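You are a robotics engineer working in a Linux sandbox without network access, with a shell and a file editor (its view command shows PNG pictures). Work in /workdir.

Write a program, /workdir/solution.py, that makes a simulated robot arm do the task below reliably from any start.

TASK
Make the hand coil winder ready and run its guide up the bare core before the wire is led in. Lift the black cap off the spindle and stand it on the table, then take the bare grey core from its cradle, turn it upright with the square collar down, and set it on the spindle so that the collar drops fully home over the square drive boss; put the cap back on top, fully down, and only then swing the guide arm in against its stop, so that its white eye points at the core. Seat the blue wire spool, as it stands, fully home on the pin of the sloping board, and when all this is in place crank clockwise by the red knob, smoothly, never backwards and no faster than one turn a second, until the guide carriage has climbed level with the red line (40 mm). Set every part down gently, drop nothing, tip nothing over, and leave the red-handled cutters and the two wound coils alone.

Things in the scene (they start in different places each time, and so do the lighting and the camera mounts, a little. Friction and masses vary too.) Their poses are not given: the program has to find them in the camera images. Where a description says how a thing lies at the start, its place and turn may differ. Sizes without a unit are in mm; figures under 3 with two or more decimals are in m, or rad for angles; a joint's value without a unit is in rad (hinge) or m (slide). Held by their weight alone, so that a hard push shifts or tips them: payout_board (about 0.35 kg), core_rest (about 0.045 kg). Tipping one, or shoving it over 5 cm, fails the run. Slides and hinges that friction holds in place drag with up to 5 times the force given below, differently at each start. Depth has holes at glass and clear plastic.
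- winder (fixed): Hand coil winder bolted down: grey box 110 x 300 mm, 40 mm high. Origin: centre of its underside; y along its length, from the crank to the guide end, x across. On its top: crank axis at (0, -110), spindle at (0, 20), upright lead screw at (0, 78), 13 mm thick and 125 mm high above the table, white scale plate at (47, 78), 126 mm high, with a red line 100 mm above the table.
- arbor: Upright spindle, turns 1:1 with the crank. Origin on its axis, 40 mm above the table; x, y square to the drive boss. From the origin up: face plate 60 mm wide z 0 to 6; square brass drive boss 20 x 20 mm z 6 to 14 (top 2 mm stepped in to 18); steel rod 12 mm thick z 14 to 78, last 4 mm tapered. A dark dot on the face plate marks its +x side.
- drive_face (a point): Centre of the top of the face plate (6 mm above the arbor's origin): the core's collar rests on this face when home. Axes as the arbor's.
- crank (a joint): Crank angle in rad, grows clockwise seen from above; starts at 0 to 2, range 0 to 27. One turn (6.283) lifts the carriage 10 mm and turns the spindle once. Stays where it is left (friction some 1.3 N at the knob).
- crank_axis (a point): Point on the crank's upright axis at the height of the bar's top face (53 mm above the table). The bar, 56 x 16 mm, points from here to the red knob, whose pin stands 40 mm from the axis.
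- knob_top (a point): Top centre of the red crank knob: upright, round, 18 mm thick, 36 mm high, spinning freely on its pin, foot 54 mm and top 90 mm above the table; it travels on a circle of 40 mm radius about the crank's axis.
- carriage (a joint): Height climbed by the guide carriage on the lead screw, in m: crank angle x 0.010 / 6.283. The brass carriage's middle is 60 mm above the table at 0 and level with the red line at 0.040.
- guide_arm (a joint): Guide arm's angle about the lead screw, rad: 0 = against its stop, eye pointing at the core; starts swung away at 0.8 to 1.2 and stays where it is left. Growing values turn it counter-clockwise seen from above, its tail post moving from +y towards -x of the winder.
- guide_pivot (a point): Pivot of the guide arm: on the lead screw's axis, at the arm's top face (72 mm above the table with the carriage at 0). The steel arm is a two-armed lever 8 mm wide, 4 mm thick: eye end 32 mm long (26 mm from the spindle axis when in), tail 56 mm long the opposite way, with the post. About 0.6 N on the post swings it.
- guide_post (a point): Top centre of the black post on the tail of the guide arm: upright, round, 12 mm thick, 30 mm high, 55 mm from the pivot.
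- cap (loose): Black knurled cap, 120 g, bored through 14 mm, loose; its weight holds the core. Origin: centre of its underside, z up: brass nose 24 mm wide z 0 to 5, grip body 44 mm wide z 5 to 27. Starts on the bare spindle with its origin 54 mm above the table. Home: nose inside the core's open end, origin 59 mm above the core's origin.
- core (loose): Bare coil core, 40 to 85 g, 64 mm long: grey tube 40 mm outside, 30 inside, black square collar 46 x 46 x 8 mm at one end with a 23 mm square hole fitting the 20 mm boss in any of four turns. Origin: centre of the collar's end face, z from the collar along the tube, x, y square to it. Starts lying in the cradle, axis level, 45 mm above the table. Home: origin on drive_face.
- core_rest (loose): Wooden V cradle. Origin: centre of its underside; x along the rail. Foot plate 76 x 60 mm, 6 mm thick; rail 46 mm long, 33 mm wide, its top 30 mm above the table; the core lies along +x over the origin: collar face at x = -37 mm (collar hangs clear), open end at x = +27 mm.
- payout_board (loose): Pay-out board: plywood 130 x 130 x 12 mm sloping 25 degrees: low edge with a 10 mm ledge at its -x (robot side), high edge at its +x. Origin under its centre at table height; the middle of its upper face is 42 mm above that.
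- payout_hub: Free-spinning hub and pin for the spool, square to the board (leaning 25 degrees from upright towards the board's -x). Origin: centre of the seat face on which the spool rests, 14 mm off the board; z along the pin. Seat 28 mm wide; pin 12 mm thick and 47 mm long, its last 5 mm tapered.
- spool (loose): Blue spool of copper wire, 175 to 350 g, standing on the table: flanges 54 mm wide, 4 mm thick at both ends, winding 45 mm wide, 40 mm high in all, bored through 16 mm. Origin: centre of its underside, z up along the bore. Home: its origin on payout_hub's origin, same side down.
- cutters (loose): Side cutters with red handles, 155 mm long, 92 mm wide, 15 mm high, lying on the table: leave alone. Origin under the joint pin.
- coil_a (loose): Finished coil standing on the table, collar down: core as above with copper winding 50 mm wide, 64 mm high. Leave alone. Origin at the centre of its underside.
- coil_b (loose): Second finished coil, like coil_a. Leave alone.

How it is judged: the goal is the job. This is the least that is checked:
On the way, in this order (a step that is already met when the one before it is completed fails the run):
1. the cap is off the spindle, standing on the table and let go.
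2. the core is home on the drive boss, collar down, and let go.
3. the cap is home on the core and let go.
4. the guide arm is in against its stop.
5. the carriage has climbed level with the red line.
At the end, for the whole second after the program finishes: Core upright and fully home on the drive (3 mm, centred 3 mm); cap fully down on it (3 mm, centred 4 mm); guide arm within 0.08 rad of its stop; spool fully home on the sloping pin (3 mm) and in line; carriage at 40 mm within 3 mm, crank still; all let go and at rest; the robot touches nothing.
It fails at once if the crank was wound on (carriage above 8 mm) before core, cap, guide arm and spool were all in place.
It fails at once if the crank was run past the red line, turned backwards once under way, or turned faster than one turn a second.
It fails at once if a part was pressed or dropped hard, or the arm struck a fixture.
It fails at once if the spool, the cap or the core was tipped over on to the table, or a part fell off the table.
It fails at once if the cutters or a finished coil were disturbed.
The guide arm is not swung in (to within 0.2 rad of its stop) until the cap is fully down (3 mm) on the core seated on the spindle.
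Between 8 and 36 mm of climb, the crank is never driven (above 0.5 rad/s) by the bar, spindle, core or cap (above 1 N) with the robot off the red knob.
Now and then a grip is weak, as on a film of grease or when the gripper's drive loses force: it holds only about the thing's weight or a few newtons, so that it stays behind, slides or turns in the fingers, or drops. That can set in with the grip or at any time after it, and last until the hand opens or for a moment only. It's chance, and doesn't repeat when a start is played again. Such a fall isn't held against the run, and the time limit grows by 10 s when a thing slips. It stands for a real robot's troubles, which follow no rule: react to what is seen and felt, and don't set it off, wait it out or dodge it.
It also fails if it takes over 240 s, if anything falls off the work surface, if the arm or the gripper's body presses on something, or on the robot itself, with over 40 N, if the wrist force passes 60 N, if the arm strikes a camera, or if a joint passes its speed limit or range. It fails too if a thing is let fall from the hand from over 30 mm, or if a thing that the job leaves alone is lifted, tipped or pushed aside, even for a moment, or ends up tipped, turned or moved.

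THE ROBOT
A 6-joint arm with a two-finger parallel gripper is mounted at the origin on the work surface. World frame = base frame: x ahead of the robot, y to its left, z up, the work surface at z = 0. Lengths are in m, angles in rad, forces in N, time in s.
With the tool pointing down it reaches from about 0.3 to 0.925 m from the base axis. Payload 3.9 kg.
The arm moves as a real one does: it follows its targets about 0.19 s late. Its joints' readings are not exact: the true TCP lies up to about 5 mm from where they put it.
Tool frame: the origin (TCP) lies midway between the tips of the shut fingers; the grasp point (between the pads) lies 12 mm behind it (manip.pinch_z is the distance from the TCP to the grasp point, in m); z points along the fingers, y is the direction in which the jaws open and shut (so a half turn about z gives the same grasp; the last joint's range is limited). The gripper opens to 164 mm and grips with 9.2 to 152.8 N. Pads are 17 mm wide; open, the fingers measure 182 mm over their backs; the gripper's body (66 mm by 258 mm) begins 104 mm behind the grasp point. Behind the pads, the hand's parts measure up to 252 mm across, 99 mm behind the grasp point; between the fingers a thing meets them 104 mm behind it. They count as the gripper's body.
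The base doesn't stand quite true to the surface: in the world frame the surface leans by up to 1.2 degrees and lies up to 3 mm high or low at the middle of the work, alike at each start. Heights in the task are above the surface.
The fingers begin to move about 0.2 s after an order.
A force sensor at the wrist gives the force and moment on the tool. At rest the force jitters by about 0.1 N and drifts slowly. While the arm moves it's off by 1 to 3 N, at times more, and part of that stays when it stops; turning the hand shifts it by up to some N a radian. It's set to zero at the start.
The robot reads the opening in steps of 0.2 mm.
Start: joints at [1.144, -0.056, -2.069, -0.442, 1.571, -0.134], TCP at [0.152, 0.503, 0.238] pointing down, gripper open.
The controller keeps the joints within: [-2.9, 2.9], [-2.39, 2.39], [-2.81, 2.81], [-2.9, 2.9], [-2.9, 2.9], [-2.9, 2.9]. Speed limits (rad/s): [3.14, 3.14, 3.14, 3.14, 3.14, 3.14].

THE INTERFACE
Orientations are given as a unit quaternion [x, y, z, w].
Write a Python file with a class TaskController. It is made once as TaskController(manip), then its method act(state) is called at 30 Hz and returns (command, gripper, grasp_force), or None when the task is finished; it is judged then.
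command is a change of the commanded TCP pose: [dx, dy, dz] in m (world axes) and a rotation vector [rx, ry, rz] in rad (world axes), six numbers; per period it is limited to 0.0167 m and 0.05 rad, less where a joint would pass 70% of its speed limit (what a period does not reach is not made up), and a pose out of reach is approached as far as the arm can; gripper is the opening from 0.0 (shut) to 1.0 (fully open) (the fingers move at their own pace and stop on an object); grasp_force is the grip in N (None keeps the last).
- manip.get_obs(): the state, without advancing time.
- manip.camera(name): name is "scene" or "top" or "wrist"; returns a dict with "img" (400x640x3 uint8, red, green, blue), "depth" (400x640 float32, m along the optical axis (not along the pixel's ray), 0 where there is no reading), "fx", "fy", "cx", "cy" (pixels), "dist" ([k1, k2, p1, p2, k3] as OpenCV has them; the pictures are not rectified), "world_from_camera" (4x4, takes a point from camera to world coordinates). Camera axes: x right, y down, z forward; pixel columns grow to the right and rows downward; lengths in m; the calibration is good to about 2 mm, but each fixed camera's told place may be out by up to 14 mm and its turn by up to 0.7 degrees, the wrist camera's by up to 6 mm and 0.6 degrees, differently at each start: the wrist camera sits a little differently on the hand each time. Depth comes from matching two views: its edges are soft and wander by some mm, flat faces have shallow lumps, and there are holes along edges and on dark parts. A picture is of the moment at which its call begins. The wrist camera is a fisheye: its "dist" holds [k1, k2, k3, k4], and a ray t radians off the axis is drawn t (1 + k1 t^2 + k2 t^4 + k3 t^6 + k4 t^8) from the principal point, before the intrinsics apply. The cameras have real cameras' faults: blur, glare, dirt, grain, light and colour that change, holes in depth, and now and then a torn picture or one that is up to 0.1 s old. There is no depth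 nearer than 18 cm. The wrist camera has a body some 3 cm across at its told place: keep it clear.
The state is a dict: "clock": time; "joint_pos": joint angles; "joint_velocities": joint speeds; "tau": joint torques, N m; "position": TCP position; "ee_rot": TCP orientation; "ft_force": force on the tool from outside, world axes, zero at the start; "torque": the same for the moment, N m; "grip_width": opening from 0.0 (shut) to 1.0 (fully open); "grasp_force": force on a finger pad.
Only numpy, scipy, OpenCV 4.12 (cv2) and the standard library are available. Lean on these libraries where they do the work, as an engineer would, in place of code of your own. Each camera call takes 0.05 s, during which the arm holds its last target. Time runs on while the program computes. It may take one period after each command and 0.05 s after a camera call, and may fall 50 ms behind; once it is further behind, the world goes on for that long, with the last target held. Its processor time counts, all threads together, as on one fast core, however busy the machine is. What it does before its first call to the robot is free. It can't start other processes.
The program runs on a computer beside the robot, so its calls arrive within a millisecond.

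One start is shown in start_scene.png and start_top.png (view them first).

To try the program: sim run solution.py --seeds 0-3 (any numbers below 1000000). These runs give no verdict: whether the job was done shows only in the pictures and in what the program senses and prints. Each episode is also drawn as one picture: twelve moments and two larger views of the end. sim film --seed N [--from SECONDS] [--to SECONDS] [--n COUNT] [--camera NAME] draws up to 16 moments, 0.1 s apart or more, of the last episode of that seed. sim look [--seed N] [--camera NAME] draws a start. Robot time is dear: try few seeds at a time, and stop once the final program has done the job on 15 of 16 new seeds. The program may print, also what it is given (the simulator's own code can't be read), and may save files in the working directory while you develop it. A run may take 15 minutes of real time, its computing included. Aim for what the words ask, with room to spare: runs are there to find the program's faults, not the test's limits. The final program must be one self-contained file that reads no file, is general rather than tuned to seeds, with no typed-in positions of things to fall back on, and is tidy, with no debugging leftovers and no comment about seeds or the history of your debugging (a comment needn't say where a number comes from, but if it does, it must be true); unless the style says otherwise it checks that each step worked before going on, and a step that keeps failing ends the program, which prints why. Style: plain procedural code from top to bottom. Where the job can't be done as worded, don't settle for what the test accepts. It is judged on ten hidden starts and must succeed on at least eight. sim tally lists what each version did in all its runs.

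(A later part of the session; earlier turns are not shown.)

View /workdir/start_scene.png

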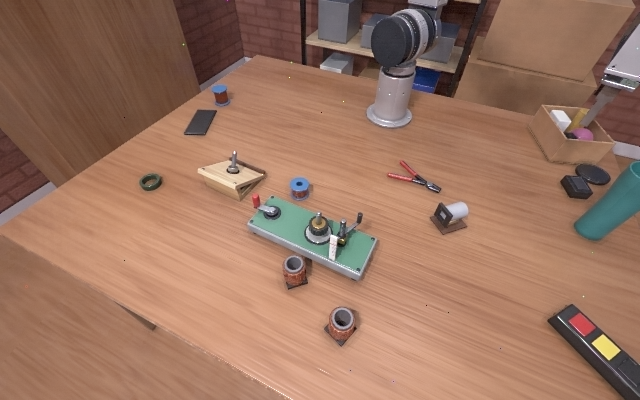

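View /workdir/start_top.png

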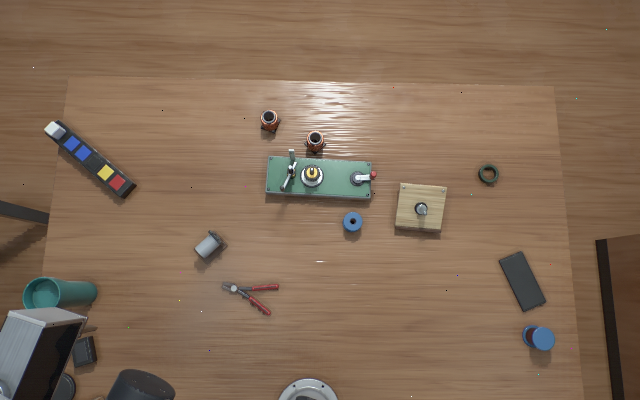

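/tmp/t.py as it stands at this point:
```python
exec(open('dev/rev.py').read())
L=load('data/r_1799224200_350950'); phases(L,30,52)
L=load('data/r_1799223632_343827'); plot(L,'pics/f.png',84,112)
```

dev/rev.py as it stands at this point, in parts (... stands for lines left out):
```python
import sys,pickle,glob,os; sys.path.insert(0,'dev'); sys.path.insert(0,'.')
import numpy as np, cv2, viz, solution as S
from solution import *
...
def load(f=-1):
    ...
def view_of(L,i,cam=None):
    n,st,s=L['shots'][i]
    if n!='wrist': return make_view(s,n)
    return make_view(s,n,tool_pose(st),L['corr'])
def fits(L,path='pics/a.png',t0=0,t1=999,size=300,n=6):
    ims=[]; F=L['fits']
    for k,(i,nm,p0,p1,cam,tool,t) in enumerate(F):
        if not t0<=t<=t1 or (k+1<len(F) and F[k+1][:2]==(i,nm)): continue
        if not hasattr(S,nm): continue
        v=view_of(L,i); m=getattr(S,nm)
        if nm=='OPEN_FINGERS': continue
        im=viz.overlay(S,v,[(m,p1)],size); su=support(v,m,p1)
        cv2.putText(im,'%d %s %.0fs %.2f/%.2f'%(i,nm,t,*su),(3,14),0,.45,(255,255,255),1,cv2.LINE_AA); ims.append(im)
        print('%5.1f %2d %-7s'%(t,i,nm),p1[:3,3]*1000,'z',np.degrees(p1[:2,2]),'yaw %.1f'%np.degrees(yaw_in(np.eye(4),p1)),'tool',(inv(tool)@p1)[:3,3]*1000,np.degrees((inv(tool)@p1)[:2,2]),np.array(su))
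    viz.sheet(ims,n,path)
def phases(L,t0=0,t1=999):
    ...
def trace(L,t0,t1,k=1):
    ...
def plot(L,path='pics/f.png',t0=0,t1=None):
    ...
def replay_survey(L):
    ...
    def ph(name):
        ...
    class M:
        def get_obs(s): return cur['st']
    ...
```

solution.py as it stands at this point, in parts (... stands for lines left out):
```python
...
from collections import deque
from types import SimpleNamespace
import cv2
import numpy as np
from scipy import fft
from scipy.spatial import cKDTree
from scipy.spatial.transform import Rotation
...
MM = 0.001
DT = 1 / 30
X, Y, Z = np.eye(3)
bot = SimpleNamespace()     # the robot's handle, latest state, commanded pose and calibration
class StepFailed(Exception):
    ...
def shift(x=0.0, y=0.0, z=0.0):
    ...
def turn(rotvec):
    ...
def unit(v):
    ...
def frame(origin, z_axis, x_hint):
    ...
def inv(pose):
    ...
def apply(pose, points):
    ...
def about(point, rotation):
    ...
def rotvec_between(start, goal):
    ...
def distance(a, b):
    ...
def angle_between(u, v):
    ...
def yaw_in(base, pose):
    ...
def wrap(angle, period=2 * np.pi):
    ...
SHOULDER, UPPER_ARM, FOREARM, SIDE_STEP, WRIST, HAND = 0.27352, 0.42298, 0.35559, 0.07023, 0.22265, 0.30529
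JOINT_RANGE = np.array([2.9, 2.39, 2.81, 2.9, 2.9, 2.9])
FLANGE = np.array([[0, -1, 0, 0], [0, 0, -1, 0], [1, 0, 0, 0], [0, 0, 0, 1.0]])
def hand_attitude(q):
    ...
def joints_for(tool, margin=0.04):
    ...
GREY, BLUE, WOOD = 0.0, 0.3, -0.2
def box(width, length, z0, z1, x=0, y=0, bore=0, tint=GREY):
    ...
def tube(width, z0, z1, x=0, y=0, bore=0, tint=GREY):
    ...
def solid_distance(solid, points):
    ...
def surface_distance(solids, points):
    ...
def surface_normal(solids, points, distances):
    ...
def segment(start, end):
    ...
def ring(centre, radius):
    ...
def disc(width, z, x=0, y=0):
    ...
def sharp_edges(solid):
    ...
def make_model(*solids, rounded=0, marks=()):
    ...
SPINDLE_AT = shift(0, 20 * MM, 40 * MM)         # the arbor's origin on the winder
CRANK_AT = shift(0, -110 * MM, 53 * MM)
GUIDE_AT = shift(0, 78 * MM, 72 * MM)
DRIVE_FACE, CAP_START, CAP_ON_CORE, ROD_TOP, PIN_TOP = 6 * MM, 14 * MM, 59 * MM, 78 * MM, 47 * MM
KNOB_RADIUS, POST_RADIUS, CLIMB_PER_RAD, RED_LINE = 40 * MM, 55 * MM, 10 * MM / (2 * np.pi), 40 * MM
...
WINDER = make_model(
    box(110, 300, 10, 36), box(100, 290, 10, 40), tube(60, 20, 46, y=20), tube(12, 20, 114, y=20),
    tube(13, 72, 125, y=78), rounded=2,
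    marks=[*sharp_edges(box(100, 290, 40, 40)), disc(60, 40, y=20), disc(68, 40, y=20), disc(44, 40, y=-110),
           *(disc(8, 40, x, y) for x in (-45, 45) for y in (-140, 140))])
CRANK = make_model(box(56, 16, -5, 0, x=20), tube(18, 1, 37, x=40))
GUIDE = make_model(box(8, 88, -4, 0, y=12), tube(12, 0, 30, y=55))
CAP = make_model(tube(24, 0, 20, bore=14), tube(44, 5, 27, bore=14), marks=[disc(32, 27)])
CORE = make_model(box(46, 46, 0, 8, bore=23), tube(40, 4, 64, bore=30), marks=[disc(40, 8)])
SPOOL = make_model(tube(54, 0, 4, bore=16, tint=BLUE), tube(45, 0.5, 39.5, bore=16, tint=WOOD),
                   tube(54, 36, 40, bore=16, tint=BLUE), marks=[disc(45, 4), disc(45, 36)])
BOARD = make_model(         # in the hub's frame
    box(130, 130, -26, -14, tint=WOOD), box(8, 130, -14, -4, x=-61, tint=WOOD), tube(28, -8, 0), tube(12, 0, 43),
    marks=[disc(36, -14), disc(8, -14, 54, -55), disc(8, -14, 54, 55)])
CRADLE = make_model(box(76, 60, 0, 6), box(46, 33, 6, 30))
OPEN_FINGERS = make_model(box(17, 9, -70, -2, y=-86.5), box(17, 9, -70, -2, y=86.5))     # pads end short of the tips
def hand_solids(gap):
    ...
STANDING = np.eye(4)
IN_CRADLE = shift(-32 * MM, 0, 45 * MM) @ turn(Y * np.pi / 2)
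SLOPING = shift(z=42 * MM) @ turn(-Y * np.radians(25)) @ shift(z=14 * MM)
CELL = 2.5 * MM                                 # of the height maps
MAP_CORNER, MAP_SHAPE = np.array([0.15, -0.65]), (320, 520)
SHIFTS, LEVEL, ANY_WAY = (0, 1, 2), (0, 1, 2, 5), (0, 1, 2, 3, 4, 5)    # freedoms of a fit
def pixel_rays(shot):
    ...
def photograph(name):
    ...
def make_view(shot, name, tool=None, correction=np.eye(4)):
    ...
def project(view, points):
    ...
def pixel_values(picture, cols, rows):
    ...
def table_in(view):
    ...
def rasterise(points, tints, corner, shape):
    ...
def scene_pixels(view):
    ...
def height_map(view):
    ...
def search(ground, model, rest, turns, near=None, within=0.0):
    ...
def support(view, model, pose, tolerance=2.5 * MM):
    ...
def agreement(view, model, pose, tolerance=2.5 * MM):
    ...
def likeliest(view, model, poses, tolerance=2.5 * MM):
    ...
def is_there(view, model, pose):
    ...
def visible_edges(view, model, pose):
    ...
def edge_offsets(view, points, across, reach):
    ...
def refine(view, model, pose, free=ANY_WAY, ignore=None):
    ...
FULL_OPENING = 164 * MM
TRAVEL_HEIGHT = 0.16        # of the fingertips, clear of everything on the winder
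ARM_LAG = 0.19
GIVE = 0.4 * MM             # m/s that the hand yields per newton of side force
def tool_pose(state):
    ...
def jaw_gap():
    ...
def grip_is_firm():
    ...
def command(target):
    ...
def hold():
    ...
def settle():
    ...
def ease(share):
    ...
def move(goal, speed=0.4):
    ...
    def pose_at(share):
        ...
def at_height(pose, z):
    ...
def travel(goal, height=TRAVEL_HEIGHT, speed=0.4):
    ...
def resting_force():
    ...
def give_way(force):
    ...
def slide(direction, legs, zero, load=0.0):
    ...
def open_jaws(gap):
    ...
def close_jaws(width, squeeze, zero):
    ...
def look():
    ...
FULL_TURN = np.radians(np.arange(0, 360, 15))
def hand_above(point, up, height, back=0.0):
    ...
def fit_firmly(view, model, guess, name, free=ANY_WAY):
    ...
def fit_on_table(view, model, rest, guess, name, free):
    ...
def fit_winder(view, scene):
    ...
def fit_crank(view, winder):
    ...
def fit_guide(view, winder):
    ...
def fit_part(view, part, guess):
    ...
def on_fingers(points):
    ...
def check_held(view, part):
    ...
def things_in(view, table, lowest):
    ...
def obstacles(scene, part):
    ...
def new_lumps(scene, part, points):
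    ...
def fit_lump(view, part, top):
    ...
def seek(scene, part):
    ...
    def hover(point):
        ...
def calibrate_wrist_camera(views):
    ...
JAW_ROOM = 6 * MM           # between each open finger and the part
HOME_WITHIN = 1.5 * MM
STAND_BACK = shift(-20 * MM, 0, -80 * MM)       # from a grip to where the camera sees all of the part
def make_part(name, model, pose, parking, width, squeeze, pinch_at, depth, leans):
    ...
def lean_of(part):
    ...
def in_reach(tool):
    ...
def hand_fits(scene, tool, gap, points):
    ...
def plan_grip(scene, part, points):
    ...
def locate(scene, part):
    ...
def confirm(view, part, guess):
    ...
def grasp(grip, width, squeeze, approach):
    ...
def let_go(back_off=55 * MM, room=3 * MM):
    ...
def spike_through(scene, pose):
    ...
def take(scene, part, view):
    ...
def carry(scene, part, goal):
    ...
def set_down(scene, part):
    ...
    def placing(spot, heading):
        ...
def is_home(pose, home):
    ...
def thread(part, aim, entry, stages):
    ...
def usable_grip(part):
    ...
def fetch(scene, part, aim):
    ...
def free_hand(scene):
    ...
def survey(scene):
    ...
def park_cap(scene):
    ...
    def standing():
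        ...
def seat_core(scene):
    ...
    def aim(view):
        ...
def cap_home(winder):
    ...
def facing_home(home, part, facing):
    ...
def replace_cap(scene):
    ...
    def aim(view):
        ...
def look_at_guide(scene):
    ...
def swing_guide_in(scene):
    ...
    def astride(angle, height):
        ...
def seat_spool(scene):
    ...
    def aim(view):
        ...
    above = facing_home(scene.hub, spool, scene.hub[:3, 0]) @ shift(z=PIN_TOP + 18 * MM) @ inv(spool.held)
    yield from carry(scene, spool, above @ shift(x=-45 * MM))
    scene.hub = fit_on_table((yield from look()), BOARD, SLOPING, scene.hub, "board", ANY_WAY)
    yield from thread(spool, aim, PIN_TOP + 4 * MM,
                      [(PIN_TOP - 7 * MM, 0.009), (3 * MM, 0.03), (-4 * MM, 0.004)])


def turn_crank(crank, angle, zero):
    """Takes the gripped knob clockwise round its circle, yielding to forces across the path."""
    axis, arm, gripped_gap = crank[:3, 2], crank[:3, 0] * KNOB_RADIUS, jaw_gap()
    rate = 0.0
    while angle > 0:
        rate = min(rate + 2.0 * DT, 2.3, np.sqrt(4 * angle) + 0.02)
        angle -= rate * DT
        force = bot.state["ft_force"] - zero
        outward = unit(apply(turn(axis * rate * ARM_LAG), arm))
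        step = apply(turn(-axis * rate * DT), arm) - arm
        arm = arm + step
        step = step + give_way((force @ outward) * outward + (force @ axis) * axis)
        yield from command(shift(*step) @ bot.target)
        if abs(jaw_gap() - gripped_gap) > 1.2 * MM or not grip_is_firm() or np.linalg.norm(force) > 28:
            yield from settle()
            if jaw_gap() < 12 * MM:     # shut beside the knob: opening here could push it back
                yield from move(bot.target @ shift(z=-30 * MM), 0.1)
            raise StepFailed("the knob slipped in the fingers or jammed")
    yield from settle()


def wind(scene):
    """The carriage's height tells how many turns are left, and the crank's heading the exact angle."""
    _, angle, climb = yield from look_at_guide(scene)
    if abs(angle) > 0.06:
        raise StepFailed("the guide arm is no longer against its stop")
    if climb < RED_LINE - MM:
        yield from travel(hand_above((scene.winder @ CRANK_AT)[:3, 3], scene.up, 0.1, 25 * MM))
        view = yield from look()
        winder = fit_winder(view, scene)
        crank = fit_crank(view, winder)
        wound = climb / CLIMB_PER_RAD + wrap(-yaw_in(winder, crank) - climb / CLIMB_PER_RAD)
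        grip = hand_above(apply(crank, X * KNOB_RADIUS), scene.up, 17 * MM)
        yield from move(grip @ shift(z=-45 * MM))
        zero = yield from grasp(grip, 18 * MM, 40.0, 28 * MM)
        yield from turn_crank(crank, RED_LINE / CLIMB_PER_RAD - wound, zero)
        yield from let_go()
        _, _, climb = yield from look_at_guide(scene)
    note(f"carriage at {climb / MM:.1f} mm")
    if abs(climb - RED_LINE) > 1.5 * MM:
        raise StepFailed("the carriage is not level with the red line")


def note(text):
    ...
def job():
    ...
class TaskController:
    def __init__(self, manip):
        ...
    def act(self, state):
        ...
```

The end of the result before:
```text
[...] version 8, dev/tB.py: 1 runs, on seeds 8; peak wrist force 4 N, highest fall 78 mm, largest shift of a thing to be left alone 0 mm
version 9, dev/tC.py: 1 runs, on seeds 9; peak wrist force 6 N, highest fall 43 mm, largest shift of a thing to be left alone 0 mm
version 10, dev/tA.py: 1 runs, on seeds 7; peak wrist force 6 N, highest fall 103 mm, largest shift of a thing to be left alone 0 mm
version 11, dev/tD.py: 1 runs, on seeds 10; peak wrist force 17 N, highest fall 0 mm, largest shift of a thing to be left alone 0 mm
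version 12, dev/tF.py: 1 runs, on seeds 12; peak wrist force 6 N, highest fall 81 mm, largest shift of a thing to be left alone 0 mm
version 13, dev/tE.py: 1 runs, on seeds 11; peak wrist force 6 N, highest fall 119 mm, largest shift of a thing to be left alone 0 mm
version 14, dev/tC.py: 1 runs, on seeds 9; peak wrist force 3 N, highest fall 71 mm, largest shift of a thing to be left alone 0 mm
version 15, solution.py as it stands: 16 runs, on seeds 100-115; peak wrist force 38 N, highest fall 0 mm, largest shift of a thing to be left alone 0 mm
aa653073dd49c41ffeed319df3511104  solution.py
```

```bash
cd /workdir && sim film --seed 112 --from 94.3 --to 96.6 --n 16 --camera wrist; sim film --seed 113 --from 26.5 --to 30 --n 8 --camera wrist; sim run dev/run.py --seeds 112,115 2>&1 | tee /tmp/r.log
```

```text
picture: /workdir/pics/part_4_112.png
picture: /workdir/pics/part_5_113.png
seed 112: ran (113.63 s, 5.27 s of it while the program computed)
  peaks (forces smoothed over 0.04 s; joint_speed as a share of its limit): {'wrist_N': 16.31, 'joint_speed': 0.45}
  printed:
       7.9 s  survey: done
      20.6 s  park_cap: done
      38.8 s  seat_core: done
      52.2 s  replace_cap: done
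      62.7 s  guide arm at 0.000 rad
      62.7 s  swing_guide_in: done
      70.8 s  seat_spool: the spool is not firmly held
      88.1 s  seat_spool: done
     111.8 s  carriage at 39.8 mm
     111.8 s  wind: done
    saved /workdir/data/r_1799225964_362182
seed 115: ran (112.78 s, 5.65 s of it while the program computed)
  peaks (forces smoothed over 0.04 s; joint_speed as a share of its limit): {'wrist_N': 20.76, 'joint_speed': 0.44}
  printed:
       8.4 s  survey: done
      21.2 s  park_cap: done
      38.5 s  seat_core: done
      46.1 s  replace_cap: the cap is not firmly held
      60.0 s  replace_cap: done
      69.8 s  guide arm at 0.005 rad
      69.8 s  swing_guide_in: done
      86.1 s  seat_spool: the spool is not fully home
      89.1 s  seat_spool: done
     111.0 s  carriage at 39.9 mm
     111.0 s  wind: done
    saved /workdir/data/r_1799225965_345790
seed 112 drawn, picture: /workdir/pics/film_36_112.png
seed 115 drawn, picture: /workdir/pics/film_36_115.png
2 run
```

View /workdir/pics/part_4_112.png

```bash
cd /workdir && cat > /tmp/t.py <<'EOF'
exec(open('dev/rev.py').read())
ims=[]
for f in ('data/r_1799225964_362182','data/r_1799225965_345790','data/r_1799223632_343827','data/r_1799222497_325555'):
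    L=load(f); T=[l[0]['clock'] for l in L['log'] if 'turn_crank' in l[4]]
    if not T: continue
    plot(L,'pics/f.png',T[0]-1,T[-1]+1); ims.append(cv2.imread('pics/f.png')[:420])
cv2.imwrite('pics/f.png',np.vstack(ims))
L=load('data/r_1799225965_345790')
F=L['fits']
for k,(i,nm,p0,p1,cam,tool,t) in enumerate(F):
    if 79<t<90 and not (k+1<len(F) and F[k+1][:2]==(i,nm)):
        if nm=='SPOOL': sp=p1
        else: print('%.1f'%t,(inv(p1)@sp)[:3,3]*1000,np.degrees((inv(p1)@sp)[:2,2]),'hub',p1[:3,3]*1000,'spool',sp[:3,3]*1000)
fits(L,'pics/a.png',84,90,400,3)
EOF
python3 /tmp/t.py
```

View /workdir/pics/f.png

View /workdir/pics/a.png

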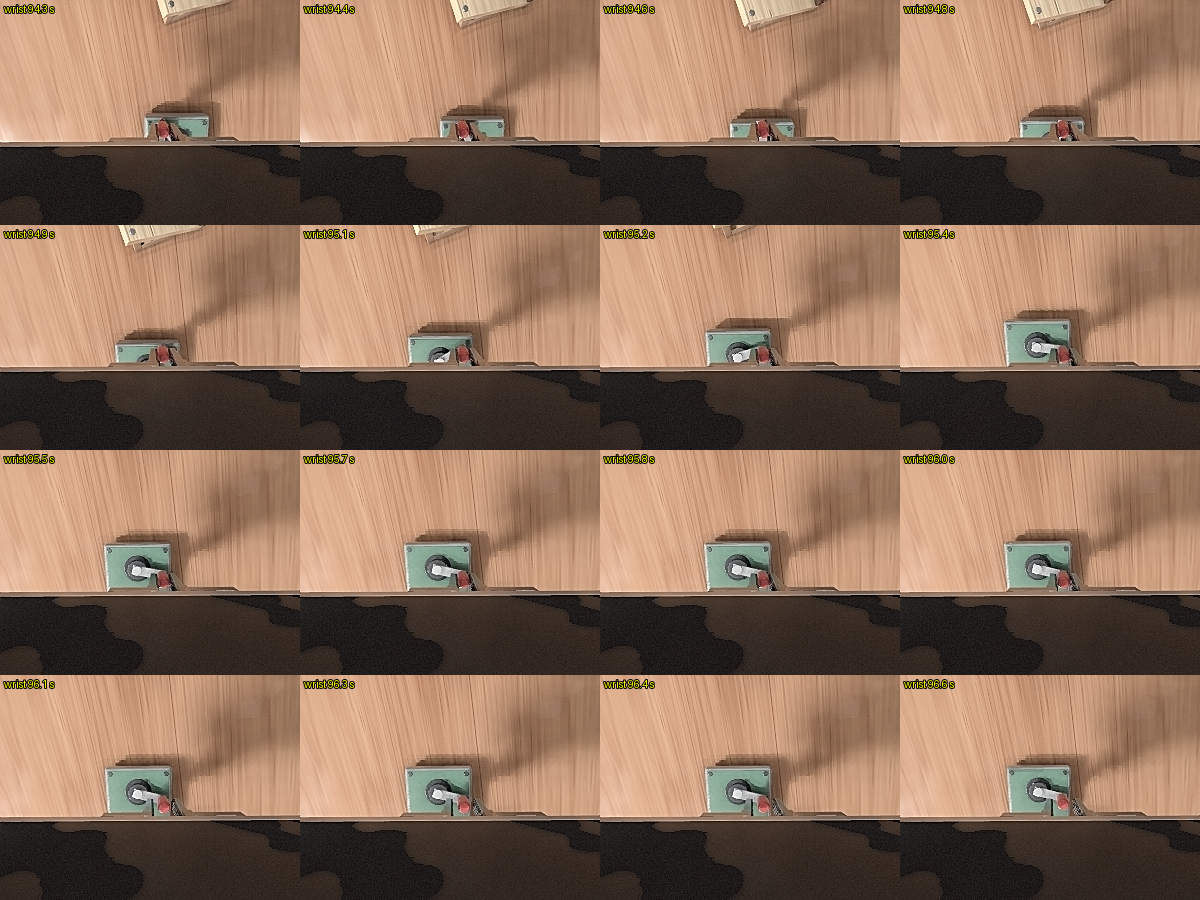

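```text
Traceback (most recent call last):
  File "/tmp/t.py", line 13, in <module>
    else: print('%.1f'%t,(inv(p1)@sp)[:3,3]*1000,np.degrees((inv(p1)@sp)[:2,2]),'hub',p1[:3,3]*1000,'spool',sp[:3,3]*1000)
                                  ^^
NameError: name 'sp' is not defined. Did you mean: 'np'?
```

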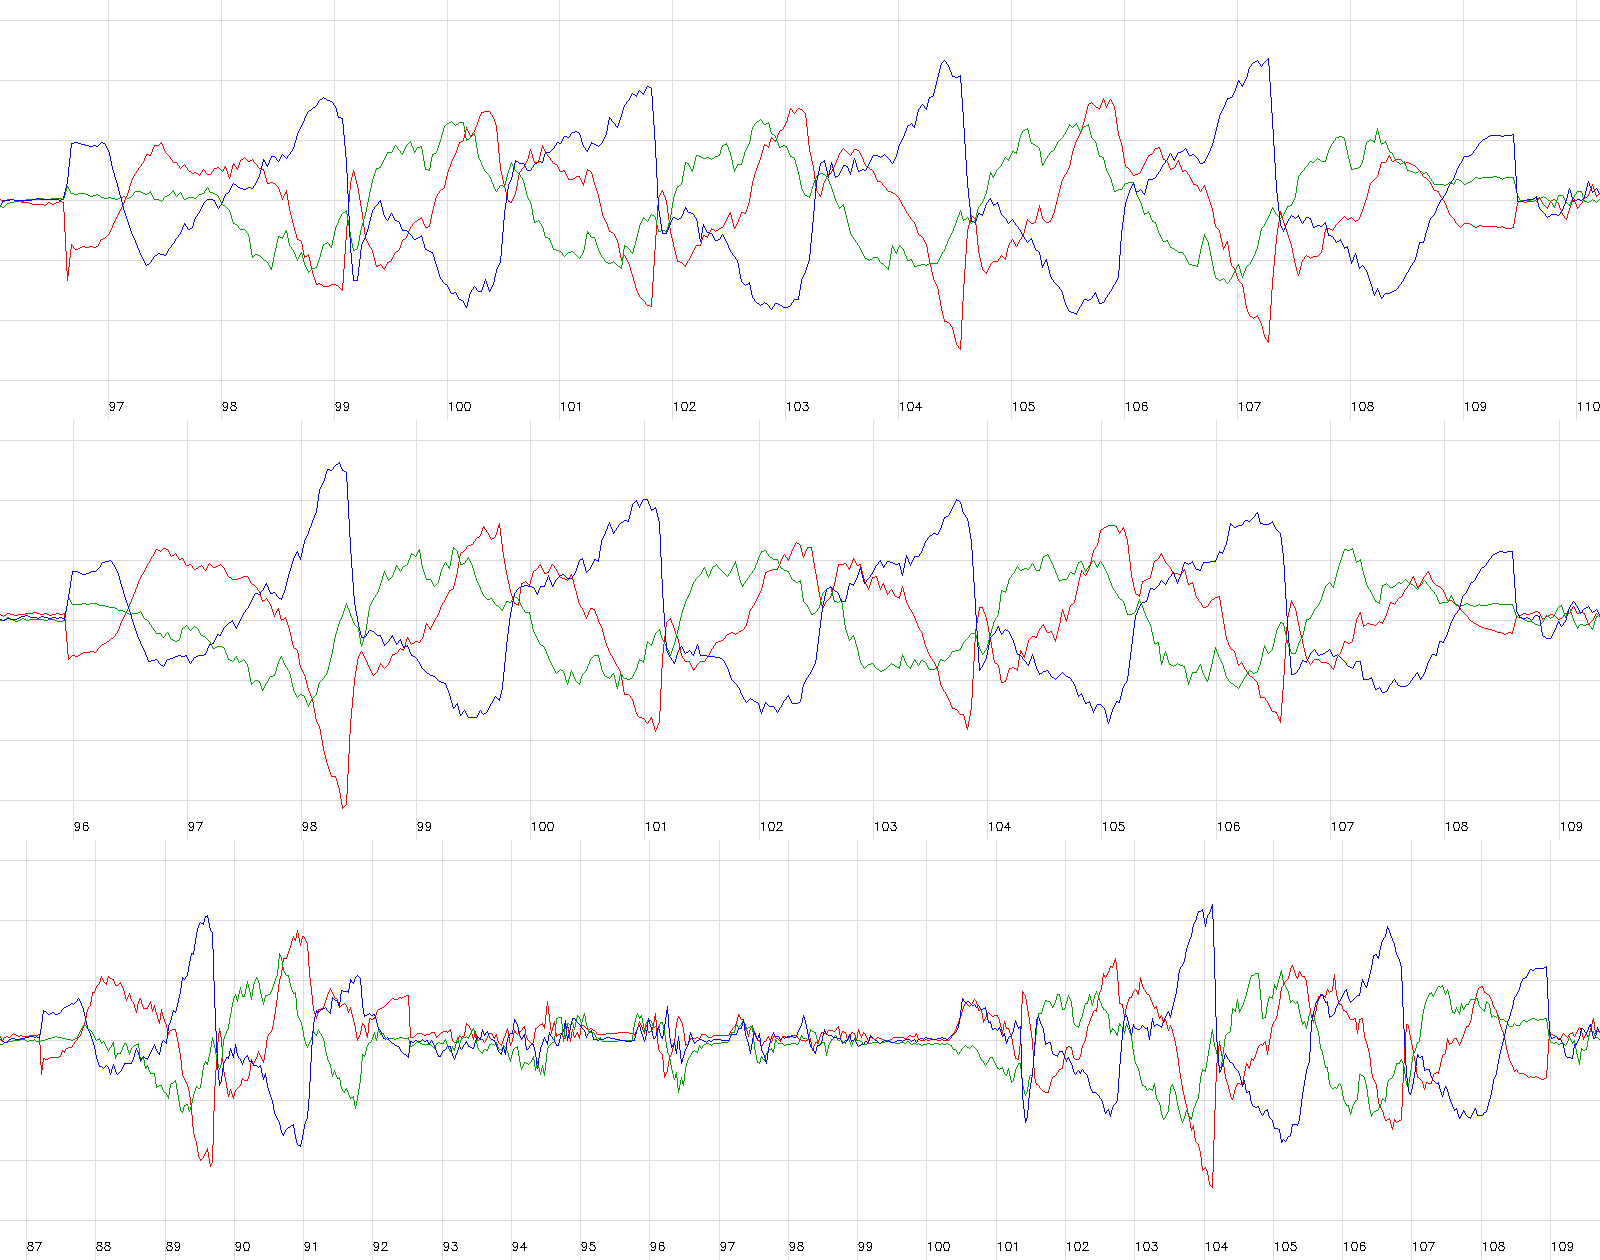

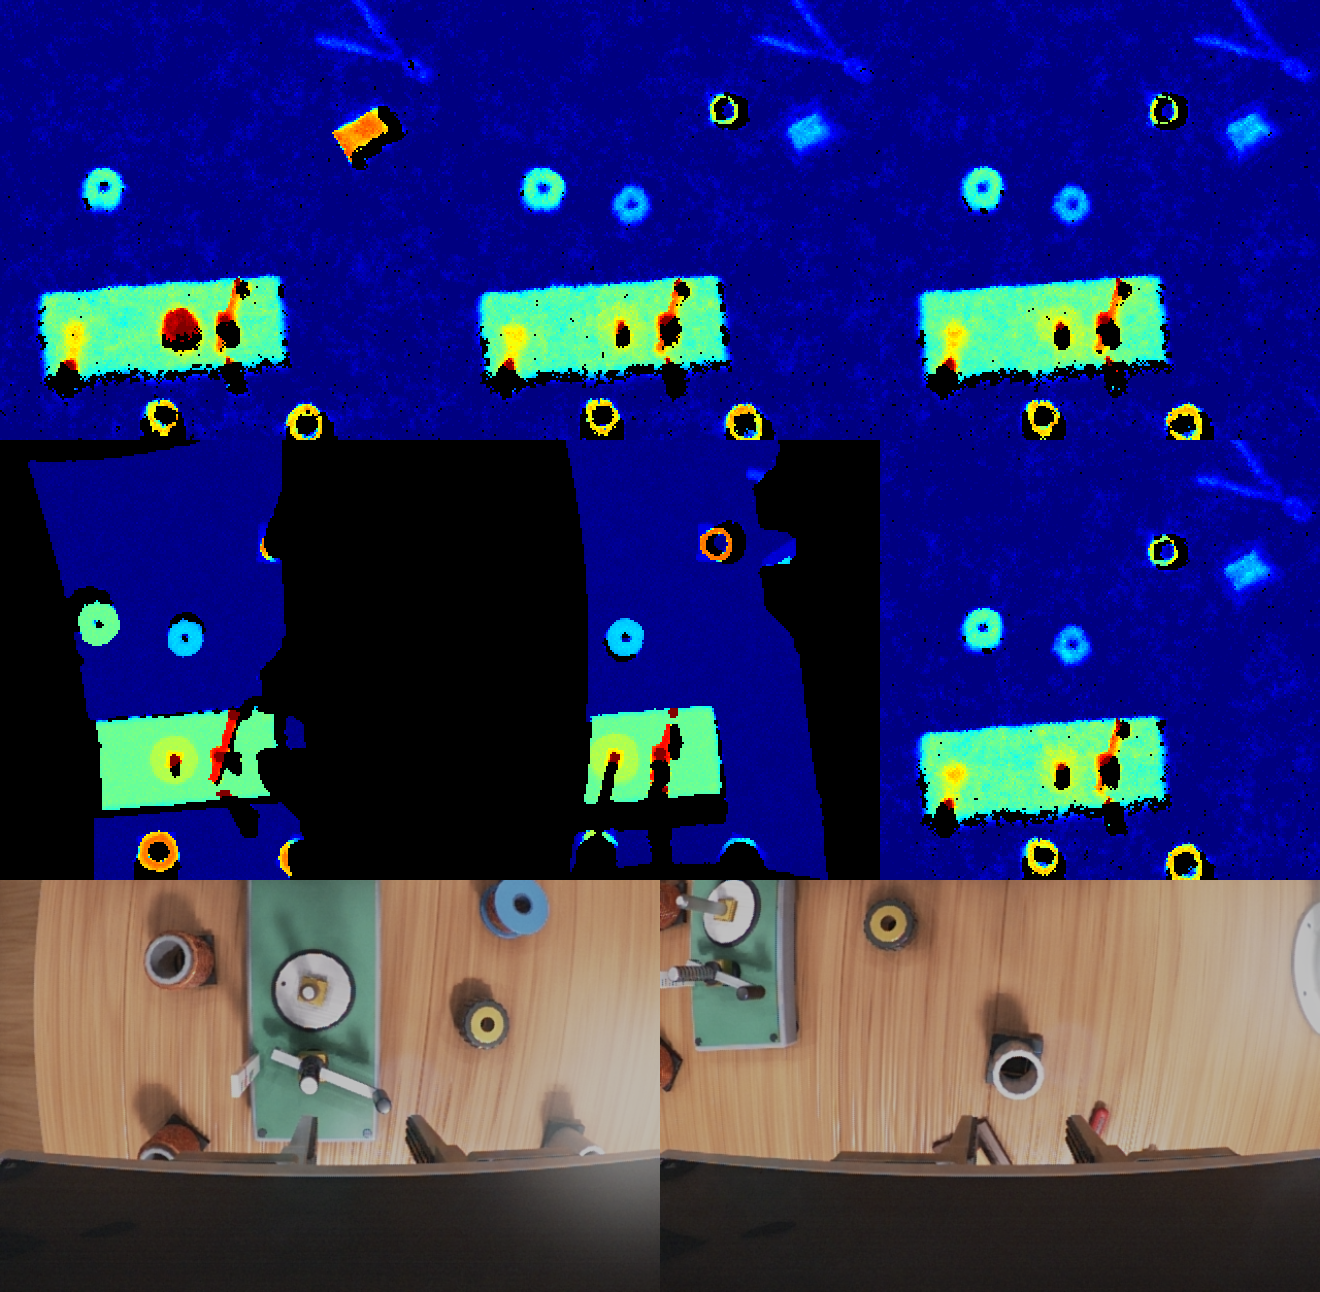

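```bash
cd /workdir && cat > /tmp/t.py <<'EOF'
exec(open('dev/rev.py').read())
for f,t0 in (('data/r_1799225965_345790',79),('data/r_1799225964_362182',80),('data/r_1799223632_343827',72)):
    L=load(f); F=L['fits']; sp=None; print(f)
    for k,(i,nm,p0,p1,cam,tool,t) in enumerate(F):
        if t>t0-3 and not (k+1<len(F) and F[k+1][:2]==(i,nm)):
            if nm=='SPOOL': sp=p1
            elif nm=='BOARD' and sp is not None and t>t0: print('%.1f'%t,(inv(p1)@sp)[:3,3]*1000,np.degrees((inv(p1)@sp)[:2,2]),'hub',p1[:3,3]*1000,np.degrees(p1[:2,2]),'spool',sp[:3,3]*1000,np.degrees(sp[:2,2]))
L=load('data/r_1799225965_345790'); fits(L,'pics/a.png',84,90,400,3); phases(L,82,86.5); print(); trace(L,43.3,45.2,3)
L=load('data/r_1799225964_362182'); print(); trace(L,68,69.9,3)
EOF
python3 /tmp/t.py
```

View /workdir/pics/a.png

```text
data/r_1799225965_345790
79.3 [-42.7    6.81  80.47] [0.28 1.05] hub [ 517.01 -276.     60.38] [-23.99   5.23] spool [ 446.67 -254.9   114.71] [-23.54   6.21]
84.6 [-0.21 -0.43  0.1 ] [0.04 0.22] hub [ 517.51 -275.82   59.75] [-23.98   5.24] spool [ 517.2  -276.19   59.75] [-23.9    5.45]
86.1 [-3.06 -0.45 -0.1 ] [-0.07  0.17] hub [ 517.46 -275.92   60.19] [-23.93   5.23] spool [ 514.69 -275.85   58.8 ] [-23.96   5.4 ]
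89.1 [-1.72 -0.09 -0.19] [-0.23  0.21] hub [ 516.79 -276.68   60.15] [-23.92   5.15] spool [ 515.33 -276.5    59.25] [-24.09   5.39]
data/r_1799225964_362182
81.3 [-29.6  204.37 -39.13] [23.98 -0.49] hub [ 506.63 -322.1    60.49] [-23.81  -4.03] spool [ 456.92 -124.25    9.92] [-0.22  0.21]
81.3 [-41.43  -9.84  79.45] [-0.62 -1.91] hub [ 506.57 -322.12   60.47] [-23.8   -3.96] spool [ 438.63 -344.75  115.22] [-23.97  -5.95]
86.6 [-0.35 -0.26  0.02] [ 0.04 -0.26] hub [ 507.1  -321.61   60.08] [-24.03  -3.96] spool [ 506.83 -321.94   59.95] [-23.94  -4.21]
88.1 [-2.75  0.01 -0.  ] [ 0.1  -0.12] hub [ 506.75 -321.89   60.33] [-23.98  -4.03] spool [ 504.3  -322.37   59.16] [-23.87  -4.13]
data/r_1799223632_343827
72.3 [-42.36 -10.87  79.81] [ 0.41 -2.56] hub [ 458.58 -261.55   60.24] [-24.18   3.08] spool [ 385.65 -264.53  114.59] [-24.04   0.5 ]
77.6 [-0.71 -0.68  0.15] [0.55 0.03] hub [ 459.38 -261.02   59.81] [-24.29   3.04] spool [ 458.61 -261.62   59.66] [-23.79   3.03]
79.1 [-2.69 -0.59 -0.06] [0.47 0.18] hub [ 459.29 -261.14   60.27] [-24.26   3.07] spool [ 456.83 -261.5    59.07] [-23.81   3.21]
 84.6 26 SPOOL   [ 517.2  -276.19   59.75] z [-23.9    5.45] yaw 74.2 tool [12.43 -0.51 14.07] [-18.94   0.09] [0.49 0.  ]
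 84.6 26 BOARD   [ 517.51 -275.82   59.75] z [-23.98   5.24] yaw -10.8 tool [12.67 -0.93 14.09] [-18.99   0.32] [0.45 0.  ]
 86.1 27 SPOOL   [ 514.69 -275.85   58.8 ] z [-23.96   5.4 ] yaw 65.4 tool [10.15 -0.24 69.61] [-19.02   0.14] [0.67 0.01]
 86.1 27 BOARD   [ 517.46 -275.92   60.19] z [-23.93   5.23] yaw -10.9 tool [13.01 -0.68 68.5 ] [-18.95   0.31] [0.5 0. ]
 89.1 28 SPOOL   [ 515.33 -276.5    59.25] z [-24.09   5.39] yaw 66.6 tool [33.54 -0.34 93.81] [-19.57   0.14] [0.62 0.01]
 89.1 28 BOARD   [ 516.79 -276.68   60.15] z [-23.92   5.15] yaw -10.7 tool [33.81 -2.02 93.52] [-19.32  -0.03] [0.61 0.  ]
  84.1  0.4 seat_spool/thread/look/hold                          F [-1.6  0.4 -0.2] [-0.7  1.2  2.2] gap 51.1 68.2
  84.6  0.5 seat_spool/thread/let_go/open_jaws/hold              F [-0.5  0.2 -2.7] [0.6 0.5 0.3] gap 55.5 0.0
  85.1  0.6 seat_spool/thread/let_go/move                        F [-0.3 -2.1 -1.6] [1.  1.1 0.5] gap 58.0 0.0
  85.7  0.4 seat_spool/thread/look/hold                          F [-0.2 -0.   0. ] [0.8 1.1 1.1] gap 58.0 0.0
  86.1  0.7 free_hand/move                                       F [-0.  -0.9 -1.4] [0.7 0.4 0.2] gap 58.0 0.0

43.38 [465.48  44.96   8.55] [ 0.14 -0.05  0.24] [ 0.56  0.12 -0.02] [-0.01 -0.01  0.01] 54.4 0.0 /grasp/close_jaws/command
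43.48 [465.47  44.97   8.53] [ 0.15 -0.06  0.25] [0.89 0.26 0.19] [-0.01 -0.07  0.01] 44.3 10.0 /grasp/close_jaws/command
43.58 [465.47  44.97   8.53] [ 0.16 -0.06  0.25] [0.39 0.   0.04] [-0.02  0.01  0.02] 43.7 40.0 /grasp/close_jaws/command
43.68 [465.46  44.97   8.53] [ 0.16 -0.06  0.26] [ 0.39  0.06 -0.36] [-0.    0.02  0.01] 43.9 20.3 /grasp/close_jaws/command
43.78 [465.46  44.97   8.53] [ 0.16 -0.06  0.26] [ 0.53  0.12 -0.21] [-0.01 -0.01  0.01] 44.1 14.1 /grasp/close_jaws/command
43.88 [465.46  44.97   8.53] [ 0.15 -0.05  0.53] [ 0.66  0.05 -0.09] [-0.01 -0.01  0.01] 44.1 14.0 /fetch/take/slide/command
43.98 [465.46  44.97   8.53] [ 0.14 -0.04  2.76] [0.61 0.13 0.1 ] [-0.02 -0.01  0.01] 44.1 14.0 /fetch/take/slide/command
44.08 [465.16  44.99   8.89] [ 0.43 -0.03  4.9 ] [ 0.43  0.45 -1.59] [-0.02 -0.01  0.01] 42.8 13.9 /fetch/take/slide/command
44.18 [464.45  45.03  10.31] [ 1.13 -0.05  5.36] [ 0.58  0.48 -1.14] [-0.01 -0.02  0.02] 42.8 14.0 /fetch/take/slide/command
44.28 [464.36  45.03  12.5 ] [ 1.23 -0.06  3.29] [ 0.22  0.08 -1.17] [-0.01  0.    0.01] 42.8 14.0 /fetch/take/slide/command
44.38 [464.84  45.    14.25] [ 0.74 -0.03  1.53] [ 1.03 -0.05 -0.79] [-0.01 -0.02  0.01] 42.8 14.0 /fetch/take/slide/command
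44.48 [465.08  44.99  14.99] [ 0.5  -0.02  0.79] [ 0.44  0.13 -0.95] [-0.01 -0.01  0.01] 42.8 14.0 /fetch/take/slide/command
44.58 [465.2   44.99  15.26] [ 0.39 -0.01  0.52] [ 0.66  0.21 -1.2 ] [-0.01 -0.01  0.01] 42.8 14.0 /look/settle/hold/command
44.73 [465.3   44.98  15.4 ] [-0.04 -0.   -0.84] [ 0.74  0.19 -1.03] [-0.01 -0.02  0.02] 42.8 14.0 /fetch/take/slide/command
44.83 [465.31  44.98  15.38] [-0.04 -0.01 -1.62] [ 0.55  0.16 -0.96] [-0.01 -0.01  0.02] 42.8 14.0 /fetch/take/slide/command
44.93 [465.6   44.97  15.07] [-0.33 -0.   -2.11] [ 0.33  0.3  -0.92] [-0.02 -0.01  0.01] 42.8 14.0 /fetch/take/slide/command
45.03 [465.88  44.95  14.4 ] [-0.6   0.   -2.24] [ 0.25  0.29 -1.15] [-0.01 -0.    0.01] 42.8 14.0 /fetch/take/slide/command
45.13 [466.11  44.94  13.63] [-0.82  0.01 -2.27] [ 0.26 -0.01 -1.28] [-0.01  0.01  0.01] 42.8 14.0 /fetch/take/slide/command

68.03 [ 457.37 -113.89   20.5 ] [ 0.05 -0.09  0.33] [-0.    0.12  0.15] [-0.78  0.08 -0.  ] 51.7 8.3 /grasp/close_jaws/command
68.13 [ 457.37 -113.9    20.51] [ 0.05 -0.09  0.33] [-0.17  0.16  0.17] [-0.77  0.13  0.01] 51.9 7.7 /grasp/close_jaws/command
68.23 [ 457.37 -113.9    20.5 ] [ 0.04 -0.07  2.  ] [-0.3   0.19  0.16] [-0.77  0.14  0.01] 51.9 7.7 /fetch/take/slide/command
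68.33 [ 457.23 -113.81   20.66] [ 0.16 -0.14  4.34] [ 0.41 -0.06 -0.86] [-0.95  0.01 -0.05] 51.9 7.7 /fetch/take/slide/command
68.43 [ 456.54 -113.34   21.77] [ 0.85 -0.6   5.51] [-0.28  0.1  -1.4 ] [-0.92  0.07 -0.02] 52.2 7.7 /fetch/take/slide/command
68.53 [ 456.47 -113.3    23.93] [ 0.91 -0.64  3.9 ] [-0.24  0.64 -0.02] [-0.85  0.23  0.03] 52.4 7.7 /fetch/take/slide/command
68.63 [ 456.81 -113.53   25.95] [ 0.57 -0.41  1.88] [-0.33  0.34 -0.27] [-0.85  0.24  0.05] 52.4 7.7 /fetch/take/slide/command
68.73 [ 457.04 -113.68   26.94] [ 0.34 -0.25  0.89] [-0.45  0.43 -0.52] [-0.85  0.25  0.04] 52.4 7.7 /fetch/take/slide/command
68.83 [ 457.13 -113.75   27.31] [ 0.24 -0.19  0.53] [-0.58  0.19 -0.73] [-0.85  0.25  0.04] 52.4 7.7 /fetch/take/slide/command
68.93 [ 457.2  -113.79   27.45] [ 0.02 -0.02 -0.23] [-0.52  0.23 -0.92] [-0.85  0.26  0.04] 52.4 7.7 /fetch/take/slide/command
69.30 [ 457.3  -113.86   27.57] [-0.07  0.04 -1.15] [-0.54  0.18 -0.93] [-0.85  0.25  0.04] 52.4 7.7 /fetch/take/slide/command
69.40 [ 457.39 -113.92   27.55] [-0.16  0.1  -1.93] [-0.9   0.65  0.76] [-0.67  0.31  0.07] 52.4 7.7 /fetch/take/slide/command
69.50 [ 457.81 -114.2    27.19] [-0.58  0.38 -2.38] [-1.04  0.24  0.48] [-0.74  0.31  0.08] 52.4 7.7 /fetch/take/slide/command
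69.60 [ 458.1 -114.4   26.5] [-0.86  0.57 -2.48] [-0.9   0.17  0.08] [-0.75  0.32  0.07] 52.4 7.7 /fetch/take/slide/command
69.70 [ 458.18 -114.45   25.66] [-0.93  0.61 -2.44] [ 0.03 -0.03  0.36] [-0.82  0.05 -0.02] 52.4 7.7 /fetch/take/slide/command
69.80 [ 458.07 -114.37   24.73] [-0.79  0.52 -2.31] [ 1.13 -0.31  0.46] [-0.84 -0.07 -0.07] 52.4 7.7 /fetch/take/slide/command
69.90 [ 457.8  -114.18   23.72] [-0.49  0.32 -2.1 ] [ 0.47 -0.44  0.76] [-0.84 -0.07 -0.06] 52.4 7.7 /fetch/take/slide/command
```

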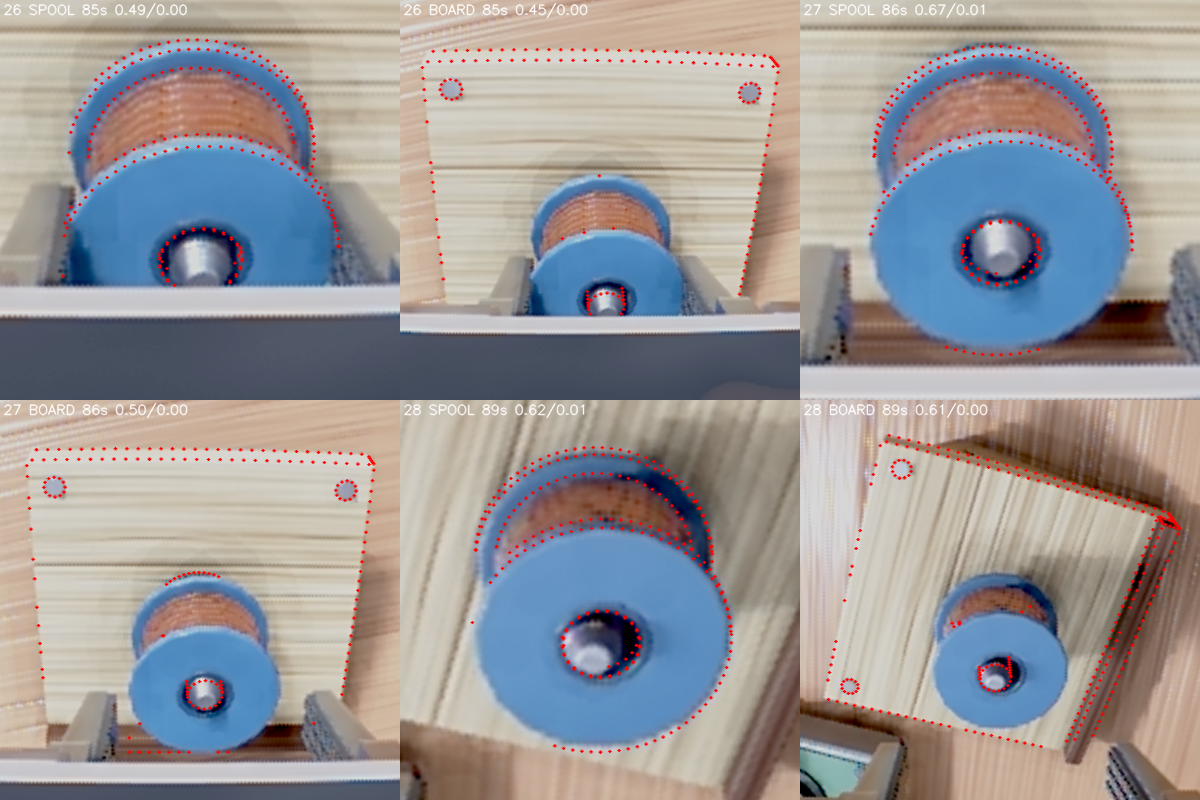

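```bash
cd /workdir && python3 - <<'EOF'
import cv2,numpy as np
ims=[]
for s in range(100,116):
    im=cv2.imread('pics/film_%d_%d.png'%(22+4*((s-100)//4),s))
    t=np.hstack([im[675:975,220:420],cv2.resize(im[490:640,950:1150],(400,300),interpolation=cv2.INTER_CUBIC)[:,:300]])
    t=t.copy(); cv2.putText(t,str(s),(4,18),0,.6,(255,255,255),2); ims.append(t)
cv2.imwrite('pics/ends.png',np.vstack([np.hstack(ims[i:i+4]) for i in range(0,16,4)]))
EOF
md5sum solution.py; grep -nE "^(import|from) " solution.py; sim tally | tail -3
```

View /workdir/pics/ends.png

```text
aa653073dd49c41ffeed319df3511104  solution.py
7:from collections import deque
8:from types import SimpleNamespace
10:import cv2
11:import numpy as np
12:from scipy import fft
13:from scipy.spatial import cKDTree
14:from scipy.spatial.transform import Rotation
version 14, dev/tC.py: 1 runs, on seeds 9; peak wrist force 3 N, highest fall 71 mm, largest shift of a thing to be left alone 0 mm
version 15, solution.py as it stands: 16 runs, on seeds 100-115; peak wrist force 38 N, highest fall 0 mm, largest shift of a thing to be left alone 0 mm
version 16, dev/run.py: 2 runs, on seeds 112,115; peak wrist force 21 N, highest fall 0 mm, largest shift of a thing to be left alone 0 mm
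```

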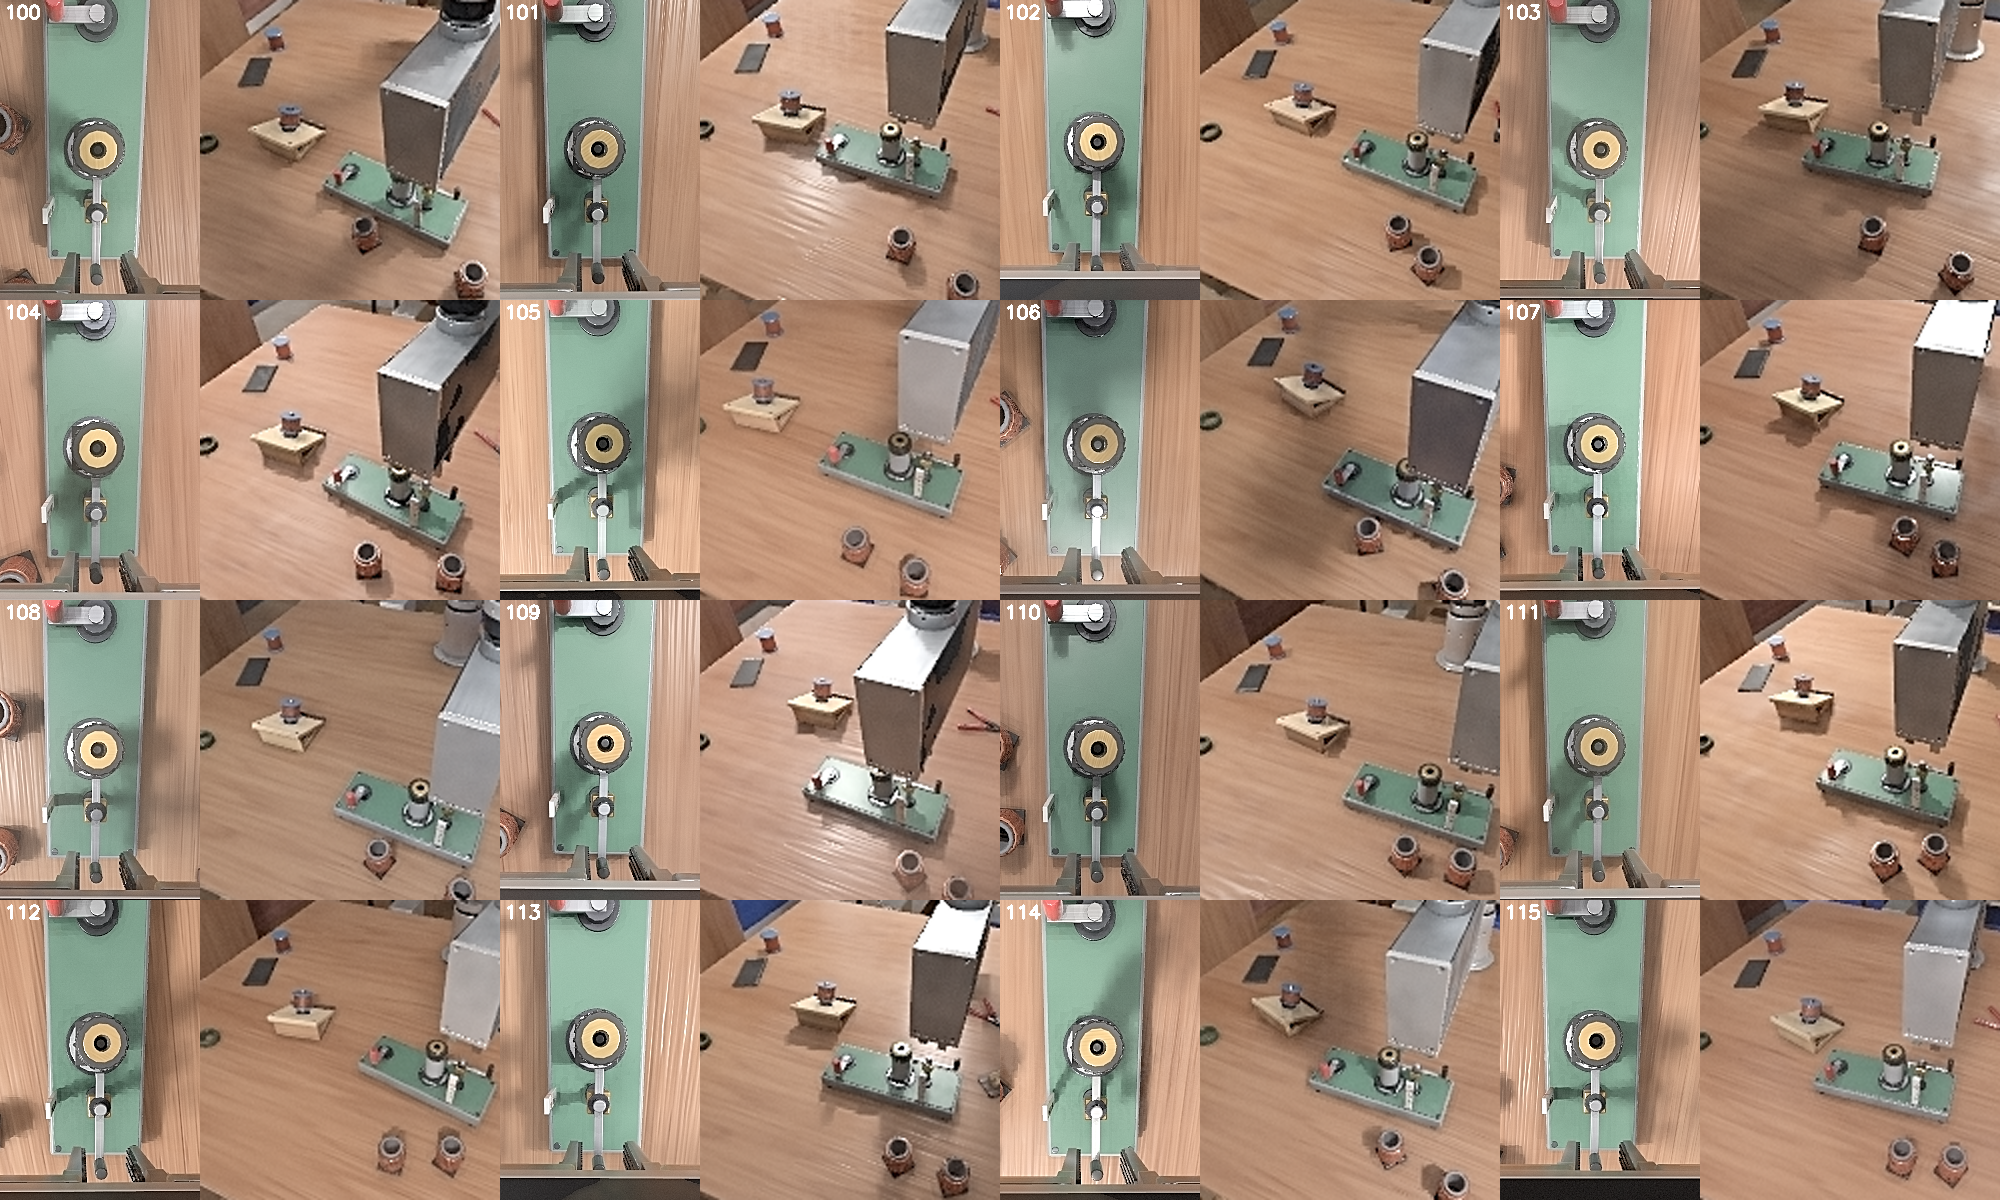

